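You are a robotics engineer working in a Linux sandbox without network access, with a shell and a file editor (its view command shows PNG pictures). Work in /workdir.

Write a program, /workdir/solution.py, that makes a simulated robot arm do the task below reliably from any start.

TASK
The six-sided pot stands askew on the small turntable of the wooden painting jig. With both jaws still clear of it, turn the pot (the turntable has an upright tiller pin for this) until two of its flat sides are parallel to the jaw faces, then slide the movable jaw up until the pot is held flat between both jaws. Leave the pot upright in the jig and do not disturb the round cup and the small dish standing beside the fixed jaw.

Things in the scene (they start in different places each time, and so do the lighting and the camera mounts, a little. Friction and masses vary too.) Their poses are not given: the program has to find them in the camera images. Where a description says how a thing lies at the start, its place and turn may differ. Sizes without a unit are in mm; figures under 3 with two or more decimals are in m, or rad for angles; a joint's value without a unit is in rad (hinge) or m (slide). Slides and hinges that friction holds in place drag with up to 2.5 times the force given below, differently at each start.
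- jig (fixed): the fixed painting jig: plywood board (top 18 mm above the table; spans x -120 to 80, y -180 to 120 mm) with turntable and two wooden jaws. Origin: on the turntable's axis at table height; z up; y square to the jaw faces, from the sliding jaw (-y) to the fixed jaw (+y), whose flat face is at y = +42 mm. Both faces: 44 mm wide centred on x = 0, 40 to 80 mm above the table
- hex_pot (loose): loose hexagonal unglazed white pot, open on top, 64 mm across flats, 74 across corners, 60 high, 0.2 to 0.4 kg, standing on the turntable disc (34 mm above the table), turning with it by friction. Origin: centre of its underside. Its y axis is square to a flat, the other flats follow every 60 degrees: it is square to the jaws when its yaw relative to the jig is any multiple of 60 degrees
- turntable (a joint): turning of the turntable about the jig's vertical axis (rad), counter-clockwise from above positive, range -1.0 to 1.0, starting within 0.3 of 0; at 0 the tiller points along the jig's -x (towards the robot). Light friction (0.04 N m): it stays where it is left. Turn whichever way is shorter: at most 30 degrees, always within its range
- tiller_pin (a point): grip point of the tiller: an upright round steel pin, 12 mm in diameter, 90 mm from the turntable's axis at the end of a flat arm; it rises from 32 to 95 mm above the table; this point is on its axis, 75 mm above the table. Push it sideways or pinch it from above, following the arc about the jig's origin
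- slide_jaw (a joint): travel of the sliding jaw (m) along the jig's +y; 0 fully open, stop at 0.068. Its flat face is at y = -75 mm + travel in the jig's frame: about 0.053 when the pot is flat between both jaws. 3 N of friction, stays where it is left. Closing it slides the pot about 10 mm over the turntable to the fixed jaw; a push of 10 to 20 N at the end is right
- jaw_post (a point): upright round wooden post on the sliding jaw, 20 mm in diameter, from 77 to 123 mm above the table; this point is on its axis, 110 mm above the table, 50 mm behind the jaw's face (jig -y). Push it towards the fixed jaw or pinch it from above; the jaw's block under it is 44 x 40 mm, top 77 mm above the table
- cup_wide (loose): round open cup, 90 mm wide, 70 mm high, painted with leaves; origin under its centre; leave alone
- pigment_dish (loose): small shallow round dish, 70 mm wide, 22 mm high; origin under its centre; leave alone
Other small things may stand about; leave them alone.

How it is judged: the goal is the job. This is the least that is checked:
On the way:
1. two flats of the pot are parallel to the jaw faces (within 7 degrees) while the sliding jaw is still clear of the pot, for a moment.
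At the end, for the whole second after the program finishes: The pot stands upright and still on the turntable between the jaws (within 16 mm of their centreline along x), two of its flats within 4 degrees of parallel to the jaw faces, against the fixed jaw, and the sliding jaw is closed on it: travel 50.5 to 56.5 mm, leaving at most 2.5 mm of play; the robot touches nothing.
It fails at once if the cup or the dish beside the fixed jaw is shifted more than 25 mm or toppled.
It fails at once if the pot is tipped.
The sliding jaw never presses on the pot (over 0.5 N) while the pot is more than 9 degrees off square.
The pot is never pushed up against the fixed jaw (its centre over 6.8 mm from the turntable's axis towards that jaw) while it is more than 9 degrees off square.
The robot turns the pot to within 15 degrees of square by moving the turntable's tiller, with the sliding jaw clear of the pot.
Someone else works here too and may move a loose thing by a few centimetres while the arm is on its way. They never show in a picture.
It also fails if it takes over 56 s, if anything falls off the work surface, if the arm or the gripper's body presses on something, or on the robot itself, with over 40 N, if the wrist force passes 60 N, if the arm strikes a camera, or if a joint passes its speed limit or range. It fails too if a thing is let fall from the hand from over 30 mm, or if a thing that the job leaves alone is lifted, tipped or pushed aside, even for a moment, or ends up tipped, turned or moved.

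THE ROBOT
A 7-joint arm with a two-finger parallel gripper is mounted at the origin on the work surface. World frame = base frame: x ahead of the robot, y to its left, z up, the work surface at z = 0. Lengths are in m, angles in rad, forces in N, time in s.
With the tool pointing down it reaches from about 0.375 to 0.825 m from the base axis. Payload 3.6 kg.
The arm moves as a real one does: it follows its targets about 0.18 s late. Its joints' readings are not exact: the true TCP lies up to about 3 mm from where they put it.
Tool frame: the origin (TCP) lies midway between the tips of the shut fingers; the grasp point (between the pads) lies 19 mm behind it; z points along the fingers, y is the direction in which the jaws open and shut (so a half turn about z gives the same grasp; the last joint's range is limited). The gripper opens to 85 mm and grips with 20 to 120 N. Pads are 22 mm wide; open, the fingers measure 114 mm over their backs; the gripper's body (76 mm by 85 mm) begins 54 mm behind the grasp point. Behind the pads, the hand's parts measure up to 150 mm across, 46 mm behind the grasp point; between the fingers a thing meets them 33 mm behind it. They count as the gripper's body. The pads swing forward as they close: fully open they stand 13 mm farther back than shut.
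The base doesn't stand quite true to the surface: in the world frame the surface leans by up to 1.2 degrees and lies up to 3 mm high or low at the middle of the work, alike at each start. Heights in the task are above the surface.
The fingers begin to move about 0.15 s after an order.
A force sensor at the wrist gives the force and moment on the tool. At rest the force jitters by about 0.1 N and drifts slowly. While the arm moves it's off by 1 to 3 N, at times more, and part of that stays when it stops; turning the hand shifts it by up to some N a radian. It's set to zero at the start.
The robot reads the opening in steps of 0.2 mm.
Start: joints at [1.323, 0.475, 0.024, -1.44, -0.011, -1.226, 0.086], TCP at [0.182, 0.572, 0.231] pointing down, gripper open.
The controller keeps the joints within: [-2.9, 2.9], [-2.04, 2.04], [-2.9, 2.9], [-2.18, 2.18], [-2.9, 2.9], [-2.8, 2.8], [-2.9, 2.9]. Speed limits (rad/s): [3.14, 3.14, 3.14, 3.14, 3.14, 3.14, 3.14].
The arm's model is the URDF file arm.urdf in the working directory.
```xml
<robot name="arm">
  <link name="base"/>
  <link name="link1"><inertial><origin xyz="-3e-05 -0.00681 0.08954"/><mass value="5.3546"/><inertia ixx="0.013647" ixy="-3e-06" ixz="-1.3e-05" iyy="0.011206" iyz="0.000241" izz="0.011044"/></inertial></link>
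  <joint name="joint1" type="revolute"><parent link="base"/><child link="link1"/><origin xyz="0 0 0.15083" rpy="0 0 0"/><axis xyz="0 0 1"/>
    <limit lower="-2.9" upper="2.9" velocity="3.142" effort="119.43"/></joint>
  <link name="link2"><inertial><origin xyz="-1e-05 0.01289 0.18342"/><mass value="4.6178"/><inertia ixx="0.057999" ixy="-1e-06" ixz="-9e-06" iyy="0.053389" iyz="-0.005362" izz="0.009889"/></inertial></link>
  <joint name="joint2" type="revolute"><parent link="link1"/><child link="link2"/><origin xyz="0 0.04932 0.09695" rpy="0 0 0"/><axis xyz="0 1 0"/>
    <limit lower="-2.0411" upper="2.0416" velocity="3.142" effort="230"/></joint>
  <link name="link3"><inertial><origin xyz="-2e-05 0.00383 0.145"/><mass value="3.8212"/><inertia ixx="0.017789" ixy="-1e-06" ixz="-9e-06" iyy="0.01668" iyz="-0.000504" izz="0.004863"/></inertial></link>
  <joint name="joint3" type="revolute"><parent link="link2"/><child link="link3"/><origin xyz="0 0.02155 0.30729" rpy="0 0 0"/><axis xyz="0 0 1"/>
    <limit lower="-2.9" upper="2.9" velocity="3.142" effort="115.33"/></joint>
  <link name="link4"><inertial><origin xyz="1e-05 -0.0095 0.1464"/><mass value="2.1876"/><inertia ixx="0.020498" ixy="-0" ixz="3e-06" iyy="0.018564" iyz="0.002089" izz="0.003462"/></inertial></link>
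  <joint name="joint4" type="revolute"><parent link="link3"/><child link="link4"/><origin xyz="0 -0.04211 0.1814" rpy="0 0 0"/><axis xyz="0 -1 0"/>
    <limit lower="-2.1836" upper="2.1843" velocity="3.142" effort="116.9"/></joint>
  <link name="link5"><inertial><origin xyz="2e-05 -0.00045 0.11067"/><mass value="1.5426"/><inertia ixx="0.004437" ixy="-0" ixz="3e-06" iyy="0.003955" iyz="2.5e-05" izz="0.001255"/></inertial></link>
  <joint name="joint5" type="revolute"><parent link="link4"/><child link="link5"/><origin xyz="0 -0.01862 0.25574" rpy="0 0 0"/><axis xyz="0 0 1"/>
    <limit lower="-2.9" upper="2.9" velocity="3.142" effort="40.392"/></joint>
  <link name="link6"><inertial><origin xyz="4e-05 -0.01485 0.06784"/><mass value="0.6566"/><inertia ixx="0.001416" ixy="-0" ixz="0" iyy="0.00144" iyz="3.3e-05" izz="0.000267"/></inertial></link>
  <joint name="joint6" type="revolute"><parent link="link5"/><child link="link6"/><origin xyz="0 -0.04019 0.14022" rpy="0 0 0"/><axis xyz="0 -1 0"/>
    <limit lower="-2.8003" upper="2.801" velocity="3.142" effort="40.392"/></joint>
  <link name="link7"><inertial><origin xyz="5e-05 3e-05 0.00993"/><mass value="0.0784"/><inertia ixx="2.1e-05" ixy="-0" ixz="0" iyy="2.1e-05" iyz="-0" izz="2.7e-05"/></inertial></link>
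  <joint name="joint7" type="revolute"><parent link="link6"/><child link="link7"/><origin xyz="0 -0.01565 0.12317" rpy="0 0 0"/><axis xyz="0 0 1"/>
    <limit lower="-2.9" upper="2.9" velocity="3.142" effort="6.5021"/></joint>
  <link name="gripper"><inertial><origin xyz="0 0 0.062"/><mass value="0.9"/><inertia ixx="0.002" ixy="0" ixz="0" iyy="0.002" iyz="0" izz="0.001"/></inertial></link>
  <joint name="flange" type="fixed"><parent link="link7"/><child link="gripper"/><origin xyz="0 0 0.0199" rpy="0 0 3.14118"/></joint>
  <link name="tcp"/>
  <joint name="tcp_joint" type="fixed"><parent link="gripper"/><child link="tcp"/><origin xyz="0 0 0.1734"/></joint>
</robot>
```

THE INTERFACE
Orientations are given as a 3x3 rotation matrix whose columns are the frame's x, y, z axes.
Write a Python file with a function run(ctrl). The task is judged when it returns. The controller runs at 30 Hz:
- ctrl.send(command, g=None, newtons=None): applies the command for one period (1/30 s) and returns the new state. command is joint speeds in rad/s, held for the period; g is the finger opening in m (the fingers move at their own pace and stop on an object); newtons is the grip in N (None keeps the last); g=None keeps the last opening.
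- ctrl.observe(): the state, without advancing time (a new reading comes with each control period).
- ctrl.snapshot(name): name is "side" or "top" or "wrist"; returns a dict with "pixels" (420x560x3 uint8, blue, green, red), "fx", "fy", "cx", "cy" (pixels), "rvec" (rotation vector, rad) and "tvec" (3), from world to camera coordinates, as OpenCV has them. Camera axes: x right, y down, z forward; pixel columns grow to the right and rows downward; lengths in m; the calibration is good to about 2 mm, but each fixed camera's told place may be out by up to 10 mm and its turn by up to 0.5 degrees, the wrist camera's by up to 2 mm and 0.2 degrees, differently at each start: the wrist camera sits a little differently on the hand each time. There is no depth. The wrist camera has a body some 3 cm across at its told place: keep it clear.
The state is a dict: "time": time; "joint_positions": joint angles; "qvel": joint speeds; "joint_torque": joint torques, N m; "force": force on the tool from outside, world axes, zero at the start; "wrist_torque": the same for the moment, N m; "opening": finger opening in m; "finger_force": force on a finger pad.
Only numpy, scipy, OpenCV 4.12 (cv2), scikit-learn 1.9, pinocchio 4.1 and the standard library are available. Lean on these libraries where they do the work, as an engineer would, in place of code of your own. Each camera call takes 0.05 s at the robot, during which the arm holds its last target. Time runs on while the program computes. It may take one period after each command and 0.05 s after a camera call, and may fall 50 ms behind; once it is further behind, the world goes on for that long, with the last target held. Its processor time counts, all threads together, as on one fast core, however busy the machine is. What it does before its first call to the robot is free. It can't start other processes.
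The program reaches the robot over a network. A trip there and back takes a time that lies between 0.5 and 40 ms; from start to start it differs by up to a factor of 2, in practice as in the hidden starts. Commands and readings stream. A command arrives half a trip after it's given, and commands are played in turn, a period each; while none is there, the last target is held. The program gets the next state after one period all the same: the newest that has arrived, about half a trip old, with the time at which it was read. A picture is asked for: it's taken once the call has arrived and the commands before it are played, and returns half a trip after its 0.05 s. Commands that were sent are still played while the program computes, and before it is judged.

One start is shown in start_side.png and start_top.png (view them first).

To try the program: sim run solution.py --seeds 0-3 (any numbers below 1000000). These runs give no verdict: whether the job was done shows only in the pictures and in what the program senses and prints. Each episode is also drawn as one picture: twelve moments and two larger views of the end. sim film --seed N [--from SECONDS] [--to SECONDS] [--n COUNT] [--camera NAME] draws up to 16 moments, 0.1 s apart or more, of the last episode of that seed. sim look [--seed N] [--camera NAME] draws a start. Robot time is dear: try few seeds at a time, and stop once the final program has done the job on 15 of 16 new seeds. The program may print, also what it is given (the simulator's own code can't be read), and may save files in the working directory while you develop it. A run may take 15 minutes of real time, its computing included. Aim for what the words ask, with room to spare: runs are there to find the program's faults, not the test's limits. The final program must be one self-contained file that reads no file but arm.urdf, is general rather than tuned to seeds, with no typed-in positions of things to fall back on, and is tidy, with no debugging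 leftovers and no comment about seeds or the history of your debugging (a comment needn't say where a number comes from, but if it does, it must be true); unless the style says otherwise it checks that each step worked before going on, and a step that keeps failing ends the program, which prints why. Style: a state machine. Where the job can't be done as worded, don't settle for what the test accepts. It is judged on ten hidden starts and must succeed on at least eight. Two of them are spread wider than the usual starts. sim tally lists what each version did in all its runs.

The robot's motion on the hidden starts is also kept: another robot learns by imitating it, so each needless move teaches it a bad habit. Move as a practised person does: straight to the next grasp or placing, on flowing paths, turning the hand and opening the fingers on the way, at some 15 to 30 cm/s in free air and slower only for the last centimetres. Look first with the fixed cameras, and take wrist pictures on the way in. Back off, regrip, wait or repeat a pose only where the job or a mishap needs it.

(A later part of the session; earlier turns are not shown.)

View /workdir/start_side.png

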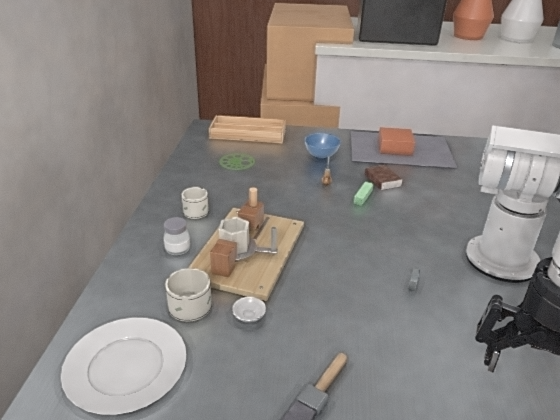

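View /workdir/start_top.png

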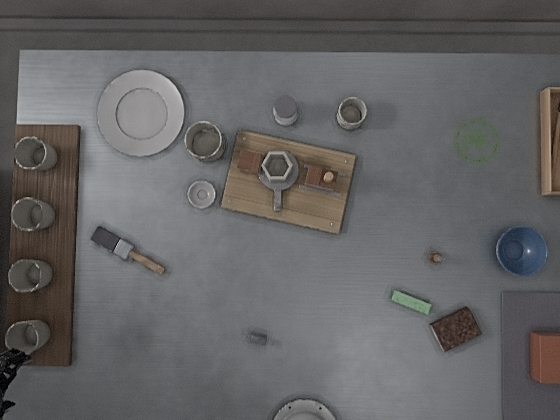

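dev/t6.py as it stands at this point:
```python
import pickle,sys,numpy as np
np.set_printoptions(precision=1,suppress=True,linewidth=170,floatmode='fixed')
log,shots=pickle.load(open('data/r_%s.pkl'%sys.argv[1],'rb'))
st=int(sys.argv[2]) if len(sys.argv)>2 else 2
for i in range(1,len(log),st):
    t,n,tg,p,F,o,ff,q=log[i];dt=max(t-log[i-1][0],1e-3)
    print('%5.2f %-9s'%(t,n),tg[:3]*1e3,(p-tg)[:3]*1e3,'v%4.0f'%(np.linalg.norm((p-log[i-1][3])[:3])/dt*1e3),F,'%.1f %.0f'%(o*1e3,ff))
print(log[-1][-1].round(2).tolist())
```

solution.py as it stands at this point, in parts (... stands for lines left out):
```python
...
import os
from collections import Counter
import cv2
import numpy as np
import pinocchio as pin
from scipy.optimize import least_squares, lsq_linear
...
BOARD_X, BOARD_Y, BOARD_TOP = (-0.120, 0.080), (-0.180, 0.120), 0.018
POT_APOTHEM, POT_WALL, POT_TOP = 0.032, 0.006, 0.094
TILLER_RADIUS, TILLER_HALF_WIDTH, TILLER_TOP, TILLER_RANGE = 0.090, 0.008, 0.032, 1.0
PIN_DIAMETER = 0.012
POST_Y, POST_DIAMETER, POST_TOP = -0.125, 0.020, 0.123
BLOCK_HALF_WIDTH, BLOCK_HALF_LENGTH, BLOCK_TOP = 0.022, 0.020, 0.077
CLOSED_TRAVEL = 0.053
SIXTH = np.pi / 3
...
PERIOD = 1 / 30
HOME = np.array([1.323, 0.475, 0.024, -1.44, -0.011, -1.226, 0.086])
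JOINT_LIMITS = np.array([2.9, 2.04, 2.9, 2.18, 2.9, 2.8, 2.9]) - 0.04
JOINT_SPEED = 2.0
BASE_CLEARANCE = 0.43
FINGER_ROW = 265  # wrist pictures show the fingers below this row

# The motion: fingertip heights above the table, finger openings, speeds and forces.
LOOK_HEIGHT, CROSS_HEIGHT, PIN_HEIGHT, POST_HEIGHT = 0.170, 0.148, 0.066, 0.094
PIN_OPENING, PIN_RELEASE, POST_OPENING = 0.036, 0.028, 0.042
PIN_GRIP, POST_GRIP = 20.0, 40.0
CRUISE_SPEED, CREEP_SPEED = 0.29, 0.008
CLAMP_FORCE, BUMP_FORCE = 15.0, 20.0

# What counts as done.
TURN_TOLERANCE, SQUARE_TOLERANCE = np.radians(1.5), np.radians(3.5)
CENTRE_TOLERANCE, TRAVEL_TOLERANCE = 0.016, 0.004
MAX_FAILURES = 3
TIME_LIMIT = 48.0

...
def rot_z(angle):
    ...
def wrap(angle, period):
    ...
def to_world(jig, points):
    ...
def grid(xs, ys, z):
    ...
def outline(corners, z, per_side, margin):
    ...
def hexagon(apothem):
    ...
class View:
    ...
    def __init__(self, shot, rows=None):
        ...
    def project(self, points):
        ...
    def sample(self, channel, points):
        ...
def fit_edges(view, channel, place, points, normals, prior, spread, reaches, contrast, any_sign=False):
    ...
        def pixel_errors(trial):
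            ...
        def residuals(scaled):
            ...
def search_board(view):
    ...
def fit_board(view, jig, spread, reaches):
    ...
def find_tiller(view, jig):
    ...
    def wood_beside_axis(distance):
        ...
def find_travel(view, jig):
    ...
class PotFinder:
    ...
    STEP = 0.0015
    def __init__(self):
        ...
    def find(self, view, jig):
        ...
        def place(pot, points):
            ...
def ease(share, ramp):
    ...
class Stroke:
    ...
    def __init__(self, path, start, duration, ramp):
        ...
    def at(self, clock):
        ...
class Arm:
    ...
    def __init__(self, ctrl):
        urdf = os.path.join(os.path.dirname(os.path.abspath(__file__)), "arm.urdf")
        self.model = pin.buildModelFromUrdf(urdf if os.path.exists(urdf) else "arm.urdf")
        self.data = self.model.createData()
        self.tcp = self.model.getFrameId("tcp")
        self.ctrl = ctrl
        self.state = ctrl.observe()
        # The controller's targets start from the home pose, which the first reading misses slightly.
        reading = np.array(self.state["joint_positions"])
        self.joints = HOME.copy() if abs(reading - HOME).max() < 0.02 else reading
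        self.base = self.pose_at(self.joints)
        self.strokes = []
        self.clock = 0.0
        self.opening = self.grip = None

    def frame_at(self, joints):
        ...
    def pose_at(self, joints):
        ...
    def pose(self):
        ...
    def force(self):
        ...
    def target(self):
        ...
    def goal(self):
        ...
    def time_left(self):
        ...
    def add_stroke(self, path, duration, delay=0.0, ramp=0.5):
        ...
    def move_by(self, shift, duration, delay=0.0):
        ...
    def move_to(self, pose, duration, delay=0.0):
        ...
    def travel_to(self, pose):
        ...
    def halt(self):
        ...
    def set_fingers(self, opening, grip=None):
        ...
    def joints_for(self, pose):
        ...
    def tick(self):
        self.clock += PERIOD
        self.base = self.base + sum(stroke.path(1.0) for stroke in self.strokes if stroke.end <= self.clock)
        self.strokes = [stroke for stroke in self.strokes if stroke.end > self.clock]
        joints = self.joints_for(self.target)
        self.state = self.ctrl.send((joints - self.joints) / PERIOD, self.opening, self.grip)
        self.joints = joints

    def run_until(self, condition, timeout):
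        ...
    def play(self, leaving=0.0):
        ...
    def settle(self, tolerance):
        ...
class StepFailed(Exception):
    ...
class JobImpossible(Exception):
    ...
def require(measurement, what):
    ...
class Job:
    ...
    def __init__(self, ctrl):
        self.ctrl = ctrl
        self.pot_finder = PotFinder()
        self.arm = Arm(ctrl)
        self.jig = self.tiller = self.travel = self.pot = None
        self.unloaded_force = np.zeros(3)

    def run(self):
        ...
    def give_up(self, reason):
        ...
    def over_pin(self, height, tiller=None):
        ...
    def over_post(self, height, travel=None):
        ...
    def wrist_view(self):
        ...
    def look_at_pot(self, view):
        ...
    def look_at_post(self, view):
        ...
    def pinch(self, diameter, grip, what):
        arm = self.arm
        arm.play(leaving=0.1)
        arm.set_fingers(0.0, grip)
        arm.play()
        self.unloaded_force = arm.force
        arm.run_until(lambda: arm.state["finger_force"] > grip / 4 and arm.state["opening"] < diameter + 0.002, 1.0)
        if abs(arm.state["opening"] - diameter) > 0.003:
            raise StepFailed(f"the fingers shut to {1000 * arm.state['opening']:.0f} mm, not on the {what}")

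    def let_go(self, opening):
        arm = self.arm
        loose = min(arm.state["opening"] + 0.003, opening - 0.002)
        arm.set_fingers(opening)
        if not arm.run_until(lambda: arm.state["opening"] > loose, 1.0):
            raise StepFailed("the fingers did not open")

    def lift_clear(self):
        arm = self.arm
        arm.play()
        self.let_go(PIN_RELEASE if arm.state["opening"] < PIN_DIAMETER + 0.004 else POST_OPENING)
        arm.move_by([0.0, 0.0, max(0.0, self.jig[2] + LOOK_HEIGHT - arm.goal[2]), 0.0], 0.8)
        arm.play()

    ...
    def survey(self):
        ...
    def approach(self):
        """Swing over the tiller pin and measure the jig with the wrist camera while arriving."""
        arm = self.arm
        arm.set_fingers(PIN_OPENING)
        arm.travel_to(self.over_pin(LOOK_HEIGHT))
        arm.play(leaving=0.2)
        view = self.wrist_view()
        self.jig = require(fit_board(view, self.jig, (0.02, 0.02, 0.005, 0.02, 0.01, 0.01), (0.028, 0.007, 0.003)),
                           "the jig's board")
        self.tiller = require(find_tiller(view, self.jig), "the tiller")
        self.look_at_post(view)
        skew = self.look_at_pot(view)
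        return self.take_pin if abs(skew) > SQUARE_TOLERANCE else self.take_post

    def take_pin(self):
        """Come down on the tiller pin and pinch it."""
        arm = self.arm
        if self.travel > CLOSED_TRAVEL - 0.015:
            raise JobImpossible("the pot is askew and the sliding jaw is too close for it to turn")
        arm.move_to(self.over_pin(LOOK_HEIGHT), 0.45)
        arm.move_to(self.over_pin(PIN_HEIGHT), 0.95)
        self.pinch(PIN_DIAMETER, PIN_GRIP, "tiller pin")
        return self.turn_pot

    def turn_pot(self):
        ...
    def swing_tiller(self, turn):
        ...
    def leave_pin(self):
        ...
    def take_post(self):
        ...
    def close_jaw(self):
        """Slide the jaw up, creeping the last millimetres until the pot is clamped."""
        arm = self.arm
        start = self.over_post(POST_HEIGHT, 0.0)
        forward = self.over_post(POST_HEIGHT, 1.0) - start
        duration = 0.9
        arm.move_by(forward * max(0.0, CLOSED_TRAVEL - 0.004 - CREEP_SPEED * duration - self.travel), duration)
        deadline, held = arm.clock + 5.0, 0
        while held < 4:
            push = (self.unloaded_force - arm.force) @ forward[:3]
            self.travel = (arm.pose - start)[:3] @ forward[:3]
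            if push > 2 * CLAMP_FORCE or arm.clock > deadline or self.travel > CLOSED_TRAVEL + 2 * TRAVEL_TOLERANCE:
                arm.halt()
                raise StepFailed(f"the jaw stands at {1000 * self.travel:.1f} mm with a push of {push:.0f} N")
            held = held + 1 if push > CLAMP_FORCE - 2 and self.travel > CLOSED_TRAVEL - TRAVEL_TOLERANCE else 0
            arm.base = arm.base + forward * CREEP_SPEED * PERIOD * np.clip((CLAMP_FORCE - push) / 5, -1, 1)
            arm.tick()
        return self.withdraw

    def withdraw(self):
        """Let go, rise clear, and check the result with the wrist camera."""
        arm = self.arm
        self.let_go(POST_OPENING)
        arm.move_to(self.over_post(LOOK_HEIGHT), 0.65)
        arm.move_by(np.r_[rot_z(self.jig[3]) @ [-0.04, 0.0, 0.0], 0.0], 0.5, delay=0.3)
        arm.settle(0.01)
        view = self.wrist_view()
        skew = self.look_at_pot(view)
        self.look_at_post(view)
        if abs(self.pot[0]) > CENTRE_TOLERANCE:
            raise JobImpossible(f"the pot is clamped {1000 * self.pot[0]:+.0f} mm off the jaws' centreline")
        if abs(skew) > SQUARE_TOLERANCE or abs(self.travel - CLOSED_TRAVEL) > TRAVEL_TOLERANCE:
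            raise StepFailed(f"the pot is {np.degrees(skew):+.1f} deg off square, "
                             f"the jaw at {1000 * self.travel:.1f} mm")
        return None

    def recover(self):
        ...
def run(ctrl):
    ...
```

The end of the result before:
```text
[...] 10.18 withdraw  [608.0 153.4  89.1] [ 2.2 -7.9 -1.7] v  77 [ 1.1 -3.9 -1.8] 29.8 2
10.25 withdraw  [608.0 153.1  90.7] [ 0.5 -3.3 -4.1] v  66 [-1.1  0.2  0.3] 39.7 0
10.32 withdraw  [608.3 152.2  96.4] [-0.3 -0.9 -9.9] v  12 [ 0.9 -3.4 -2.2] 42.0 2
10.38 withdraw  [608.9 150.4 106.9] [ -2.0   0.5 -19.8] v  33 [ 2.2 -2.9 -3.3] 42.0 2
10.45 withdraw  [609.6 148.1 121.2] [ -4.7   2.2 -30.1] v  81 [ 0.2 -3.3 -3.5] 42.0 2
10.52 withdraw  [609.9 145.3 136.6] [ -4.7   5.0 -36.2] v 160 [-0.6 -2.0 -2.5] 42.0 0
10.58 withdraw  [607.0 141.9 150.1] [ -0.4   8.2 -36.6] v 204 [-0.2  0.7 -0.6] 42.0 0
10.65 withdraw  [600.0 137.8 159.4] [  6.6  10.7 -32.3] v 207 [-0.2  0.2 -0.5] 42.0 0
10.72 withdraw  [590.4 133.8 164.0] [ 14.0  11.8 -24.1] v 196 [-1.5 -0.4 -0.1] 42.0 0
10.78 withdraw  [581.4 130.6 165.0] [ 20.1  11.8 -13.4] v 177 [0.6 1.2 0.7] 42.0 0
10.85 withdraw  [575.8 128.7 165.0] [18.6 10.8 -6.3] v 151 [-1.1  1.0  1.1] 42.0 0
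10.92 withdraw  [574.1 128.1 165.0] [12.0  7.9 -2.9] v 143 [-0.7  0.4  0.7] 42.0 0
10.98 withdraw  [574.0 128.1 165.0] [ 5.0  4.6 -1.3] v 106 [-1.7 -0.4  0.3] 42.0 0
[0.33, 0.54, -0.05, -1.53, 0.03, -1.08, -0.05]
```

```bash
cd /workdir; python - <<'E'
s=open('solution.py').read()
def rep(a,b):
    global s
    assert s.count(a)==1,a
    s=s.replace(a,b)
rep('''LOOK_HEIGHT, CROSS_HEIGHT, PIN_HEIGHT, POST_HEIGHT = 0.170, 0.148, 0.066, 0.094''','''TRAVEL_HEIGHT, CLEAR_HEIGHT, CROSS_HEIGHT = 0.195, 0.160, 0.148
PIN_HEIGHT, POST_HEIGHT = 0.066, 0.094''')
rep('PIN_GRIP, POST_GRIP = 20.0, 40.0','PIN_GRIP, POST_GRIP = 20.0, 30.0')
rep('0.29, 0.008','0.28, 0.016')
rep('15.0, 20.0\n','15.0, 25.0\nHEIGHT_YIELD = 0.0003  # m/s per N of vertical load on a pinching hand\n')
rep('''        self.opening = self.grip = None
''','''        self.opening = self.grip = None
        self.free_force = None  # while pinching: the force read just before the fingers touched
''')
rep('''        joints = self.joints_for(self.target)
''','''        if self.free_force is not None:
            self.base[2] += HEIGHT_YIELD * (self.force - self.free_force)[2] * PERIOD
        joints = self.joints_for(self.target)
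''')
rep('''        self.unloaded_force = np.zeros(3)
''','')
rep('''        self.unloaded_force = arm.force
''','''        arm.free_force = arm.force
        arm.move_by([0.0, 0.0, 0.001, 0.0], 0.2)  # the pads swing forward as they shut
''')
rep('''        arm.set_fingers(opening)
        if not''','''        arm.set_fingers(opening)
        arm.free_force = None
        if not''')
rep('self.unloaded_force - arm.force','arm.free_force - arm.force')
rep('self.jig[2] + LOOK_HEIGHT','self.jig[2] + CLEAR_HEIGHT')
rep('''        arm.travel_to(self.over_pin(LOOK_HEIGHT))
        arm.play(leaving=0.2)
''','''        arm.travel_to(self.over_pin(TRAVEL_HEIGHT))
        arm.move_to(self.over_pin(CLEAR_HEIGHT), 0.75, delay=arm.time_left - 0.5)
        arm.play(leaving=0.45)
''')
rep('''        arm.move_to(self.over_pin(LOOK_HEIGHT), 0.45)
        arm.move_to(self.over_pin(PIN_HEIGHT), 0.95)''','''        arm.move_to(self.over_pin(CLEAR_HEIGHT), 0.4)
        arm.move_to(self.over_pin(PIN_HEIGHT), 0.9)''')
rep('''        duration = 0.9
        arm.move_by(forward * max(0.0, CLOSED_TRAVEL - 0.004 - CREEP_SPEED * duration - self.travel), duration)''','''        duration = 0.7
        arm.move_by(forward * max(0.0, CLOSED_TRAVEL - CREEP_SPEED * duration - self.travel), duration)''')
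rep('''        self.let_go(POST_OPENING)
        arm.move_to(self.over_post(LOOK_HEIGHT), 0.65)''','''        arm.move_to(arm.pose, 0.2)  # ease off, so that the arm does not spring forward when freed
        self.let_go(POST_OPENING)
        arm.move_to(self.over_post(CLEAR_HEIGHT), 0.6)''')
rep('(CLAMP_FORCE - push) / 5','(CLAMP_FORCE - push) / 6')
rep('while held < 4','while held < 3')
open('solution.py','w').write(s)
E
cat solution.py dev/tail.py > dev_run.py; sim run dev_run.py --seeds 1-3; python dev/t6.py 60634 | tail -n +26
```

```text
seed 1: ran (10.79 s, 0.07 s of it while the program computed)
  peaks (forces smoothed over 0.04 s; joint_speed as a share of its limit): {'wrist_N': 17.87, 'joint_speed': 0.33}
  printed:
     0.00 survey     [ 0.5812  0.2245 -0.0033  0.3146 -0.      0.    ] til -0.115 trav 0.006 pot None F [0. 0. 0.]
     2.26 approach   [ 0.5891  0.2105 -0.0049  0.3251  0.0016 -0.0036] til -0.12 trav 0.006 pot [0.0006 0.0007 0.2608] F [0.4 0.5 0.2]
     3.48 take_pin   [ 0.5891  0.2105 -0.0049  0.3251  0.0016 -0.0036] til -0.12 trav 0.006 pot [0.0006 0.0007 0.2608] F [-1.1  0.3  2.6]
     4.53 turn_pot   [ 0.5891  0.2105 -0.0049  0.3251  0.0016 -0.0036] til -0.382 trav 0.006 pot [0.0002 0.0007 0.0078] F [ 4.2 -0.8 -2.3]
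     5.08 leave_pin  [ 0.5891  0.2105 -0.0049  0.3251  0.0016 -0.0036] til -0.382 trav 0.006 pot [0.0002 0.0007 0.0078] F [-1.8  0.7 -1.4]
     6.93 take_post  [ 0.5891  0.2105 -0.0049  0.3251  0.0016 -0.0036] til -0.382 trav 0.0056 pot [-0.0018 -0.      0.0066] F [-0.7 -1.8  1.1]
     8.40 close_jaw  [ 0.5891  0.2105 -0.0049  0.3251  0.0016 -0.0036] til -0.382 trav 0.0519 pot [-0.0018 -0.      0.0066] F [ 12.3 -12.3  -1. ]
     9.43 withdraw   [ 0.5891  0.2105 -0.0049  0.3251  0.0016 -0.0036] til -0.382 trav 0.0516 pot [-0.0021  0.0111  0.0051] F [-1.2  0.   0.2]
    Done: pot +0.3 deg off square and -2.1 mm off the centreline, jaw travel 51.6 mm.
    key 60634
seed 2: ran (12.27 s)
  peaks (forces smoothed over 0.04 s; joint_speed as a share of its limit): {'wrist_N': 18.4, 'joint_speed': 0.39}
  printed:
     0.00 survey     [ 0.5853 -0.0337  0.0006 -0.2875 -0.      0.    ] til 0.07 trav 0.0076 pot None F [0. 0. 0.]
     2.85 approach   [ 0.5752 -0.0391 -0.0057 -0.2781  0.0026 -0.0092] til 0.055 trav 0.0088 pot [-0.003  -0.0016 -0.4404] F [-1.1 -0.1  0. ]
     4.08 take_pin   [ 0.5752 -0.0391 -0.0057 -0.2781  0.0026 -0.0092] til 0.055 trav 0.0088 pot [-0.003  -0.0016 -0.4404] F [-0.7 -0.6  3.4]
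     6.11 turn_pot   [ 0.5752 -0.0391 -0.0057 -0.2781  0.0026 -0.0092] til 0.498 trav 0.0088 pot [-0.0032 -0.0013 -0.007 ] F [ 8.  -0.2 -3.2]
     6.67 leave_pin  [ 0.5752 -0.0391 -0.0057 -0.2781  0.0026 -0.0092] til 0.498 trav 0.0088 pot [-0.0032 -0.0013 -0.007 ] F [-1.  -0.5 -1.7]
     8.22 take_post  [ 0.5752 -0.0391 -0.0057 -0.2781  0.0026 -0.0092] til 0.498 trav 0.0088 pot [-0.0024 -0.0027 -0.0196] F [-1.6 -3.5  3.3]
     9.88 close_jaw  [ 0.5752 -0.0391 -0.0057 -0.2781  0.0026 -0.0092] til 0.498 trav 0.0543 pot [-0.0024 -0.0027 -0.0196] F [  2.  -16.5  -1. ]
    10.92 withdraw   [ 0.5752 -0.0391 -0.0057 -0.2781  0.0026 -0.0092] til 0.498 trav 0.0536 pot [-0.0042  0.0118  0.0057] F [-1.1 -0.3  0.6]
    Done: pot +0.3 deg off square and -4.2 mm off the centreline, jaw travel 53.6 mm.
    key 22744
seed 3: ran (11.41 s)
  peaks (forces smoothed over 0.04 s; joint_speed as a share of its limit): {'wrist_N': 18.03, 'joint_speed': 0.43}
  printed:
     0.00 survey     [ 0.5857  0.0218 -0.0004  0.0574  0.     -0.    ] til -0.24 trav 0.006 pot None F [0. 0. 0.]
     2.68 approach   [ 0.5861  0.027  -0.0049  0.0691  0.0012 -0.0053] til -0.245 trav 0.006 pot [-0.0012 -0.0014  0.3054] F [ 0.1 -0.7 -0.9]
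     3.90 take_pin   [ 0.5861  0.027  -0.0049  0.0691  0.0012 -0.0053] til -0.245 trav 0.006 pot [-0.0012 -0.0014  0.3054] F [-0.6 -0.   2.8]
     5.03 turn_pot   [ 0.5861  0.027  -0.0049  0.0691  0.0012 -0.0053] til -0.557 trav 0.006 pot [-0.002  -0.0011  0.0094] F [ 4.3 -3.2 -2.7]
     5.58 leave_pin  [ 0.5861  0.027  -0.0049  0.0691  0.0012 -0.0053] til -0.557 trav 0.006 pot [-0.002  -0.0011  0.0094] F [ 0.  -0.8 -1.4]
     7.49 take_post  [ 0.5861  0.027  -0.0049  0.0691  0.0012 -0.0053] til -0.557 trav 0.0048 pot [-0.0038 -0.002   0.0057] F [-0.4 -1.3  1.5]
     9.03 close_jaw  [ 0.5861  0.027  -0.0049  0.0691  0.0012 -0.0053] til -0.557 trav 0.0525 pot [-0.0038 -0.002   0.0057] F [  9.9 -14.7  -3.9]
    10.06 withdraw   [ 0.5861  0.027  -0.0049  0.0691  0.0012 -0.0053] til -0.557 trav 0.0516 pot [-0.0037  0.0101  0.0034] F [-0.6  0.2 -0.4]
    Done: pot +0.2 deg off square and -3.7 mm off the centreline, jaw travel 51.6 mm.
    key 40694
seed 1 drawn, picture: /workdir/pics/film_19_1.png
seed 2 drawn, picture: /workdir/pics/film_19_2.png
seed 3 drawn, picture: /workdir/pics/film_19_3.png
3 run
 1.86 approach  [441.2 267.4 198.3] [-27.9  32.8   6.2] v 280 [-0.9  0.8  2.3] 36.0 0
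 1.93 approach  [453.0 253.5 196.8] [-28.9  31.6   5.5] v 281 [-0.1 -0.1  0.3] 36.0 0
 1.99 approach  [464.0 240.6 195.3] [-28.9  29.8   4.8] v 276 [-1.4  0.1 -0.4] 36.0 0
 2.06 approach  [473.6 229.4 193.4] [-26.9  27.2   5.3] v 269 [-1.7  0.2 -0.0] 36.0 0
 2.12 approach  [481.2 220.4 190.3] [-23.5  23.2   6.8] v 252 [-1.1  1.0  0.1] 36.0 0
 2.19 approach  [486.8 213.9 185.8] [-19.4  18.0   9.3] v 223 [ 0.2  1.0 -0.5] 36.0 0
 2.26 approach  [490.4 209.7 180.0] [-14.8  12.4  12.1] v 188 [0.4 0.5 0.2] 36.0 0
 2.38 take_pin  [492.5 207.1 173.4] [-6.8  3.7 11.3] v  97 [-0.6 -0.2  0.1] 36.0 0
 2.45 take_pin  [494.4 203.9 165.3] [-5.5  4.8 15.6] v  81 [-1.3 -0.5  0.2] 36.0 0
 2.52 take_pin  [496.7 199.3 155.4] [-4.0  8.2 20.9] v  96 [-1.3  0.5  1.5] 36.0 0
 2.58 take_pin  [499.0 194.8 144.0] [-3.7 10.4 25.3] v 130 [-0.7  1.0  0.5] 36.0 0
 2.65 take_pin  [500.3 192.3 131.4] [-3.3  9.4 28.4] v 161 [-0.9  0.5  0.8] 36.0 0
 2.72 take_pin  [500.6 191.9 118.1] [-1.6  6.0 31.0] v 177 [-0.8 -0.5  0.7] 36.0 0
 2.78 take_pin  [500.6 192.0 104.2] [ 0.1  2.5 33.0] v 188 [-0.8 -0.3  1.5] 36.0 0
 2.85 take_pin  [500.7 192.0  90.8] [ 0.8  1.2 33.7] v 195 [-0.5 -0.1  0.3] 36.0 0
 2.92 take_pin  [500.7 192.0  79.1] [ 1.2  0.4 32.2] v 199 [-1.4 -0.3 -0.1] 36.0 0
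 2.98 take_pin  [500.7 192.0  70.1] [ 1.3  0.0 28.2] v 192 [-1.5  0.0 -0.5] 36.0 0
 3.05 take_pin  [500.8 192.0  64.4] [ 1.3 -0.3 22.2] v 170 [-1.1 -0.7 -1.0] 36.0 0
 3.12 take_pin  [500.8 192.0  61.5] [ 1.2 -0.5 15.4] v 135 [-0.4 -0.2 -0.4] 36.0 0
 3.18 take_pin  [500.8 192.0  60.7] [ 0.9 -0.7  9.1] v  97 [-1.0  0.1 -0.6] 36.0 0
 3.25 take_pin  [500.8 192.0  60.7] [ 0.7 -0.9  4.7] v  58 [-0.6  0.5 -0.9] 36.0 0
 3.32 take_pin  [500.8 192.0  60.9] [ 0.6 -0.9  2.1] v  29 [-1.1  0.2 -0.4] 34.6 0
 3.38 take_pin  [500.8 192.0  61.5] [ 0.6 -0.9  0.4] v  13 [-1.0 -0.1 -0.4] 25.3 0
 3.45 take_pin  [500.8 192.0  61.7] [ 0.5 -1.0 -0.1] v   3 [-1.2  0.3 -0.0] 15.2 0
 3.57 turn_pot  [500.8 192.1  61.8] [ 0.5 -1.0 -0.1] v   0 [-1.2  0.2  1.7] 11.3 25
 3.63 turn_pot  [500.6 192.8  61.8] [ 0.6 -1.8 -0.2] v   1 [-0.7 -0.4  2.5] 11.3 25
 3.70 turn_pot  [500.2 195.4  61.9] [ 1.1 -4.3 -0.2] v   0 [-0.7 -0.7  1.9] 11.3 25
 3.77 turn_pot  [499.5 199.8  62.0] [ 1.6 -8.3 -0.3] v  12 [-0.3 -0.5  1.8] 11.3 25
 3.83 turn_pot  [499.0 205.3  62.0] [  1.7 -11.8  -0.4] v  29 [2.8 0.4 3.5] 11.3 25
 3.90 turn_pot  [498.9 210.4  62.2] [  1.4 -13.8  -0.6] v  59 [ 0.5 -0.2  5.2] 11.3 25
 3.97 turn_pot  [499.0 213.8  62.3] [  0.8 -12.7  -0.7] v  70 [ 1.0 -0.1  3.4] 11.3 25
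 4.03 turn_pot  [499.0 215.3  62.4] [ 0.5 -9.7 -0.8] v  64 [1.5 0.1 3.4] 11.3 25
 4.10 turn_pot  [499.0 215.5  62.5] [ 0.4 -6.5 -0.9] v  48 [ 1.9 -0.4  2.7] 11.3 25
 4.17 turn_pot  [499.0 215.5  62.5] [ 0.5 -4.3 -0.9] v  27 [ 2.4 -0.6  1.9] 11.3 25
 4.23 turn_pot  [499.0 215.5  62.6] [ 0.5 -3.3 -0.9] v  13 [ 3.7 -1.0 -0.5] 11.3 25
 4.30 turn_pot  [499.0 215.5  62.6] [ 0.5 -2.6 -0.9] v   9 [ 4.4 -0.6 -2.3] 11.3 25
 4.37 turn_pot  [499.0 215.5  62.5] [ 0.5 -2.3 -0.9] v   4 [ 4.4 -0.9 -2.4] 11.3 25
 4.43 turn_pot  [499.0 215.5  62.5] [ 0.5 -2.1 -0.8] v   2 [ 4.3 -0.8 -2.4] 11.3 25
 4.50 turn_pot  [499.0 215.5  62.5] [ 0.5 -2.1 -0.8] v   1 [ 4.3 -0.7 -2.1] 11.3 25
 4.62 leave_pin [499.0 215.5  62.5] [ 0.5 -2.0 -0.8] v   0 [ 4.2 -0.9 -2.1] 11.3 25
 4.68 leave_pin [499.0 215.5  62.5] [ 0.5 -2.0 -0.8] v   0 [ 4.2 -0.6 -2.0] 11.3 25
 4.75 leave_pin [499.0 215.5  62.5] [ 0.3 -2.0 -0.9] v   8 [ 1.2 -1.6  0.9] 12.7 0
 4.82 leave_pin [499.0 215.5  62.5] [-3.0 -1.3 -1.3] v  31 [-2.5 -0.0 -0.5] 22.0 0
 4.88 leave_pin [499.0 215.5  64.3] [-1.9 -0.4 -3.0] v  24 [-1.2  0.1  0.0] 27.9 0
 4.95 leave_pin [499.0 215.5  70.3] [-1.9 -0.4 -8.9] v   3 [-1.2 -0.1 -0.2] 28.1 0
 5.02 leave_pin [499.0 215.4  81.4] [ -2.1  -0.6 -19.3] v  17 [-1.1 -0.1 -0.8] 28.1 0
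 5.08 leave_pin [498.9 215.4  96.5] [ -2.4  -0.7 -29.9] v  87 [-1.8  0.7 -1.4] 28.1 0
 5.15 take_post [499.0 215.2 112.8] [ -2.0  -0.4 -36.7] v 161 [-1.0 -0.2 -0.5] 28.1 0
 5.22 take_post [500.1 214.1 127.1] [ -2.6   0.9 -38.2] v 200 [-1.2  0.7 -0.8] 28.1 0
 5.28 take_post [503.2 211.3 136.9] [ -5.0   3.8 -33.9] v 214 [-1.7 -0.5 -0.6] 33.9 0
 5.35 take_post [508.7 206.2 141.7] [ -9.5   9.2 -25.3] v 195 [-1.6 -0.8  0.5] 41.7 0
 5.42 take_post [516.9 198.6 142.8] [-16.0  16.9 -15.8] v 148 [-1.4 -0.2 -0.2] 42.0 0
 5.48 take_post [527.9 188.5 142.8] [-22.9  24.5  -8.9] v 142 [-1.9  1.6  0.5] 42.0 0
 5.55 take_post [541.0 176.4 142.8] [-28.8  29.2  -4.3] v 176 [-0.9  0.4  0.4] 42.0 0
 5.62 take_post [555.6 162.9 142.9] [-34.4  33.5  -0.8] v 207 [-2.0  1.3  0.0] 42.0 0
 5.68 take_post [570.7 149.0 142.9] [-37.6  36.9   0.5] v 248 [-1.4  0.8 -0.8] 42.0 0
 5.75 take_post [585.2 135.7 142.9] [-38.6  38.2   1.0] v 278 [-1.2  2.2 -0.7] 42.0 0
 5.82 take_post [598.2 123.7 143.0] [-37.3  37.3   1.2] v 291 [-1.8  0.4 -0.9] 42.0 0
 5.88 take_post [609.0 113.7 143.0] [-33.3  34.3   1.3] v 297 [-1.3  0.3 -0.5] 42.0 0
 6.00 take_post [617.1 106.2 143.0] [-18.4  17.5   1.3] v 282 [-0.6 -1.4  0.2] 42.0 0
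 6.07 take_post [622.5 101.2 142.0] [-15.9  11.2   2.5] v 168 [-0.5 -2.1  1.1] 42.0 0
 6.13 take_post [625.5  98.4 138.7] [-12.4  11.1   5.3] v  97 [ 0.4 -0.6 -0.1] 42.0 0
 6.20 take_post [626.6  97.3 132.5] [-8.5  9.2 10.4] v  91 [-1.1  0.9  0.6] 42.0 0
 6.27 take_post [626.8  97.1 123.6] [-5.3  5.3 16.4] v  93 [-1.2  0.3  1.1] 42.0 0
 6.33 take_post [626.8  97.1 113.5] [-2.8  1.3 21.2] v 109 [-1.3 -1.0 -0.6] 42.0 0
 6.40 take_post [626.9  97.1 103.7] [ 0.2  1.0 24.3] v 117 [-0.9  0.8  1.1] 42.0 0
 6.47 take_post [626.9  97.2  96.1] [ 1.3  0.6 23.1] v 142 [-0.7  0.0 -0.3] 42.0 0
 6.53 take_post [626.9  97.2  91.3] [ 0.9  0.1 18.3] v 142 [-0.8  0.2 -0.4] 42.0 0
 6.60 take_post [626.9  97.2  89.3] [ 0.6 -0.3 12.1] v 115 [-0.9  0.2 -0.9] 42.0 0
 6.67 take_post [626.9  97.2  89.0] [ 0.3 -0.5  6.5] v  78 [-1.2 -0.3 -0.0] 42.0 0
 6.73 take_post [626.9  97.2  89.1] [ 0.1 -0.5  3.1] v  44 [-1.1 -0.5 -0.0] 42.0 0
 6.80 take_post [626.9  97.2  89.5] [ 0.1 -0.6  0.9] v  20 [-1.0  0.2 -0.8] 36.1 0
 6.87 take_post [626.9  97.2  90.0] [ 0.1 -0.6 -0.2] v   7 [-0.7  0.2 -0.3] 26.2 0
 6.93 take_post [626.9  97.2  90.0] [ 0.4 -1.6 -0.1] v  23 [-0.7 -1.8  1.1] 19.1 32
 7.00 close_jaw [626.5  98.4  90.1] [ 0.8 -2.8 -0.2] v   1 [-0.6 -1.7  2.8] 19.1 32
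 7.07 close_jaw [625.8 100.6  90.1] [ 1.6 -5.1 -0.2] v   0 [-0.5 -1.8  2.9] 19.1 32
 7.13 close_jaw [624.4 104.7  90.2] [ 3.0 -9.1 -0.3] v   0 [ 0.2 -1.5  4.7] 19.1 32
 7.20 close_jaw [622.4 110.6  90.3] [  4.9 -15.0  -0.4] v   1 [ 3.0 -3.8  4.4] 19.1 32
 7.27 close_jaw [620.0 117.7  90.4] [  6.9 -20.9  -0.5] v  39 [ 4.8 -7.5  8.6] 19.1 33
 7.33 close_jaw [617.5 125.2  90.6] [  7.9 -23.5  -0.8] v  85 [ 2.8 -7.2 13.5] 19.1 33
 7.40 close_jaw [615.2 131.8  90.9] [  8.1 -24.0  -1.1] v 101 [ 3.3 -7.6 12.4] 19.1 33
 7.47 close_jaw [613.6 136.8  91.1] [  7.6 -22.2  -1.4] v 108 [ 4.2 -7.2 11.7] 19.1 33
 7.53 close_jaw [612.5 139.9  91.4] [  6.6 -18.8  -1.7] v 100 [ 4.1 -6.4  9.1] 19.1 33
 7.60 close_jaw [612.0 141.6  91.5] [  5.3 -14.9  -1.9] v  81 [ 4.8 -5.5  7.6] 19.1 33
 7.67 close_jaw [611.6 142.6  91.7] [  4.4 -11.9  -2.0] v  57 [ 5.1 -5.8  6.3] 19.1 33
 7.73 close_jaw [611.3 143.6  91.8] [  3.9 -10.3  -2.1] v  37 [ 5.8 -5.4  6.0] 19.1 32
 7.80 close_jaw [610.9 144.6  91.9] [ 3.7 -9.5 -2.2] v  26 [ 6.1 -5.3  5.2] 19.1 32
 7.87 close_jaw [610.6 145.6  92.0] [ 3.5 -9.2 -2.4] v  21 [ 6.5 -5.1  3.9] 19.1 32
 7.93 close_jaw [610.3 146.6  92.1] [ 3.5 -9.0 -2.4] v  18 [ 7.0 -5.2  3.4] 19.1 32
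 8.00 close_jaw [609.9 147.6  92.2] [ 3.5 -8.9 -2.5] v  17 [ 7.2 -4.9  2.9] 19.1 32
 8.07 close_jaw [609.6 148.7  92.2] [ 3.5 -8.9 -2.5] v  16 [ 7.3 -4.5  2.1] 19.1 32
 8.13 close_jaw [609.2 149.7  92.3] [ 3.5 -8.9 -2.6] v  16 [ 7.8 -4.8  1.7] 19.1 32
 8.20 close_jaw [608.9 150.6  92.3] [ 3.7 -9.4 -2.6] v   0 [ 9.5 -7.7  0.8] 19.1 32
 8.27 close_jaw [608.7 151.2  92.3] [  3.9 -10.0  -2.6] v   0 [ 10.7 -10.3  -0.3] 19.1 32
 8.33 close_jaw [608.6 151.5  92.3] [  4.0 -10.3  -2.6] v   0 [ 11.7 -11.6  -0.7] 19.1 32
 8.40 close_jaw [608.6 151.5  92.3] [  4.0 -10.3  -2.6] v   0 [ 12.3 -12.3  -1.0] 19.1 32
 8.47 withdraw  [609.4 149.5  91.8] [ 3.2 -8.3 -2.1] v   0 [ 12.5 -12.6  -1.1] 19.1 32
 8.53 withdraw  [611.8 143.2  90.2] [ 0.8 -2.0 -0.5] v   0 [ 11.9 -12.5  -0.8] 19.1 32
 8.60 withdraw  [612.6 141.2  89.7] [-1.4  2.1 -0.7] v  71 [-0.8 -1.9  1.2] 25.0 1
 8.67 withdraw  [612.6 141.2  90.3] [-3.0  5.4 -2.0] v  40 [-1.5  0.1 -0.3] 34.9 0
 8.73 withdraw  [612.6 141.2  94.0] [-2.8  6.1 -5.7] v  11 [-0.7 -0.1 -0.4] 41.9 0
 8.80 withdraw  [612.5 141.1 102.5] [ -3.1   6.1 -14.1] v  17 [-0.8 -0.1 -0.3] 42.0 0
 8.87 withdraw  [612.3 141.1 115.2] [ -4.5   4.5 -25.2] v  56 [-1.6 -0.2 -1.5] 42.0 0
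 8.93 withdraw  [612.1 141.0 129.6] [ -3.8   2.4 -32.5] v 133 [-1.8  0.3 -2.0] 42.0 0
 9.00 withdraw  [610.2 140.4 142.3] [  0.0   0.8 -33.8] v 187 [-0.7 -0.2 -0.9] 42.0 0
 9.07 withdraw  [604.5 138.5 150.8] [  6.4  -0.2 -29.7] v 193 [-0.4  0.3 -0.4] 42.0 0
 9.13 withdraw  [595.5 135.4 154.5] [ 13.7   2.0 -21.8] v 173 [-0.7  0.8  0.5] 42.0 0
 9.20 withdraw  [585.6 132.1 155.0] [ 20.9   5.0 -11.7] v 159 [0.7 0.6 1.7] 42.0 0
 9.27 withdraw  [578.1 129.5 155.0] [21.8  5.5 -5.2] v 146 [-0.2  0.6  0.4] 42.0 0
 9.33 withdraw  [574.6 128.4 155.0] [16.2  3.6 -2.1] v 147 [-1.1 -0.2  0.4] 42.0 0
 9.40 withdraw  [574.0 128.2 155.0] [ 8.8  1.1 -0.6] v 122 [-2.2  0.1 -0.6] 42.0 0
[0.33, 0.55, -0.05, -1.54, 0.03, -1.06, -0.05]
```

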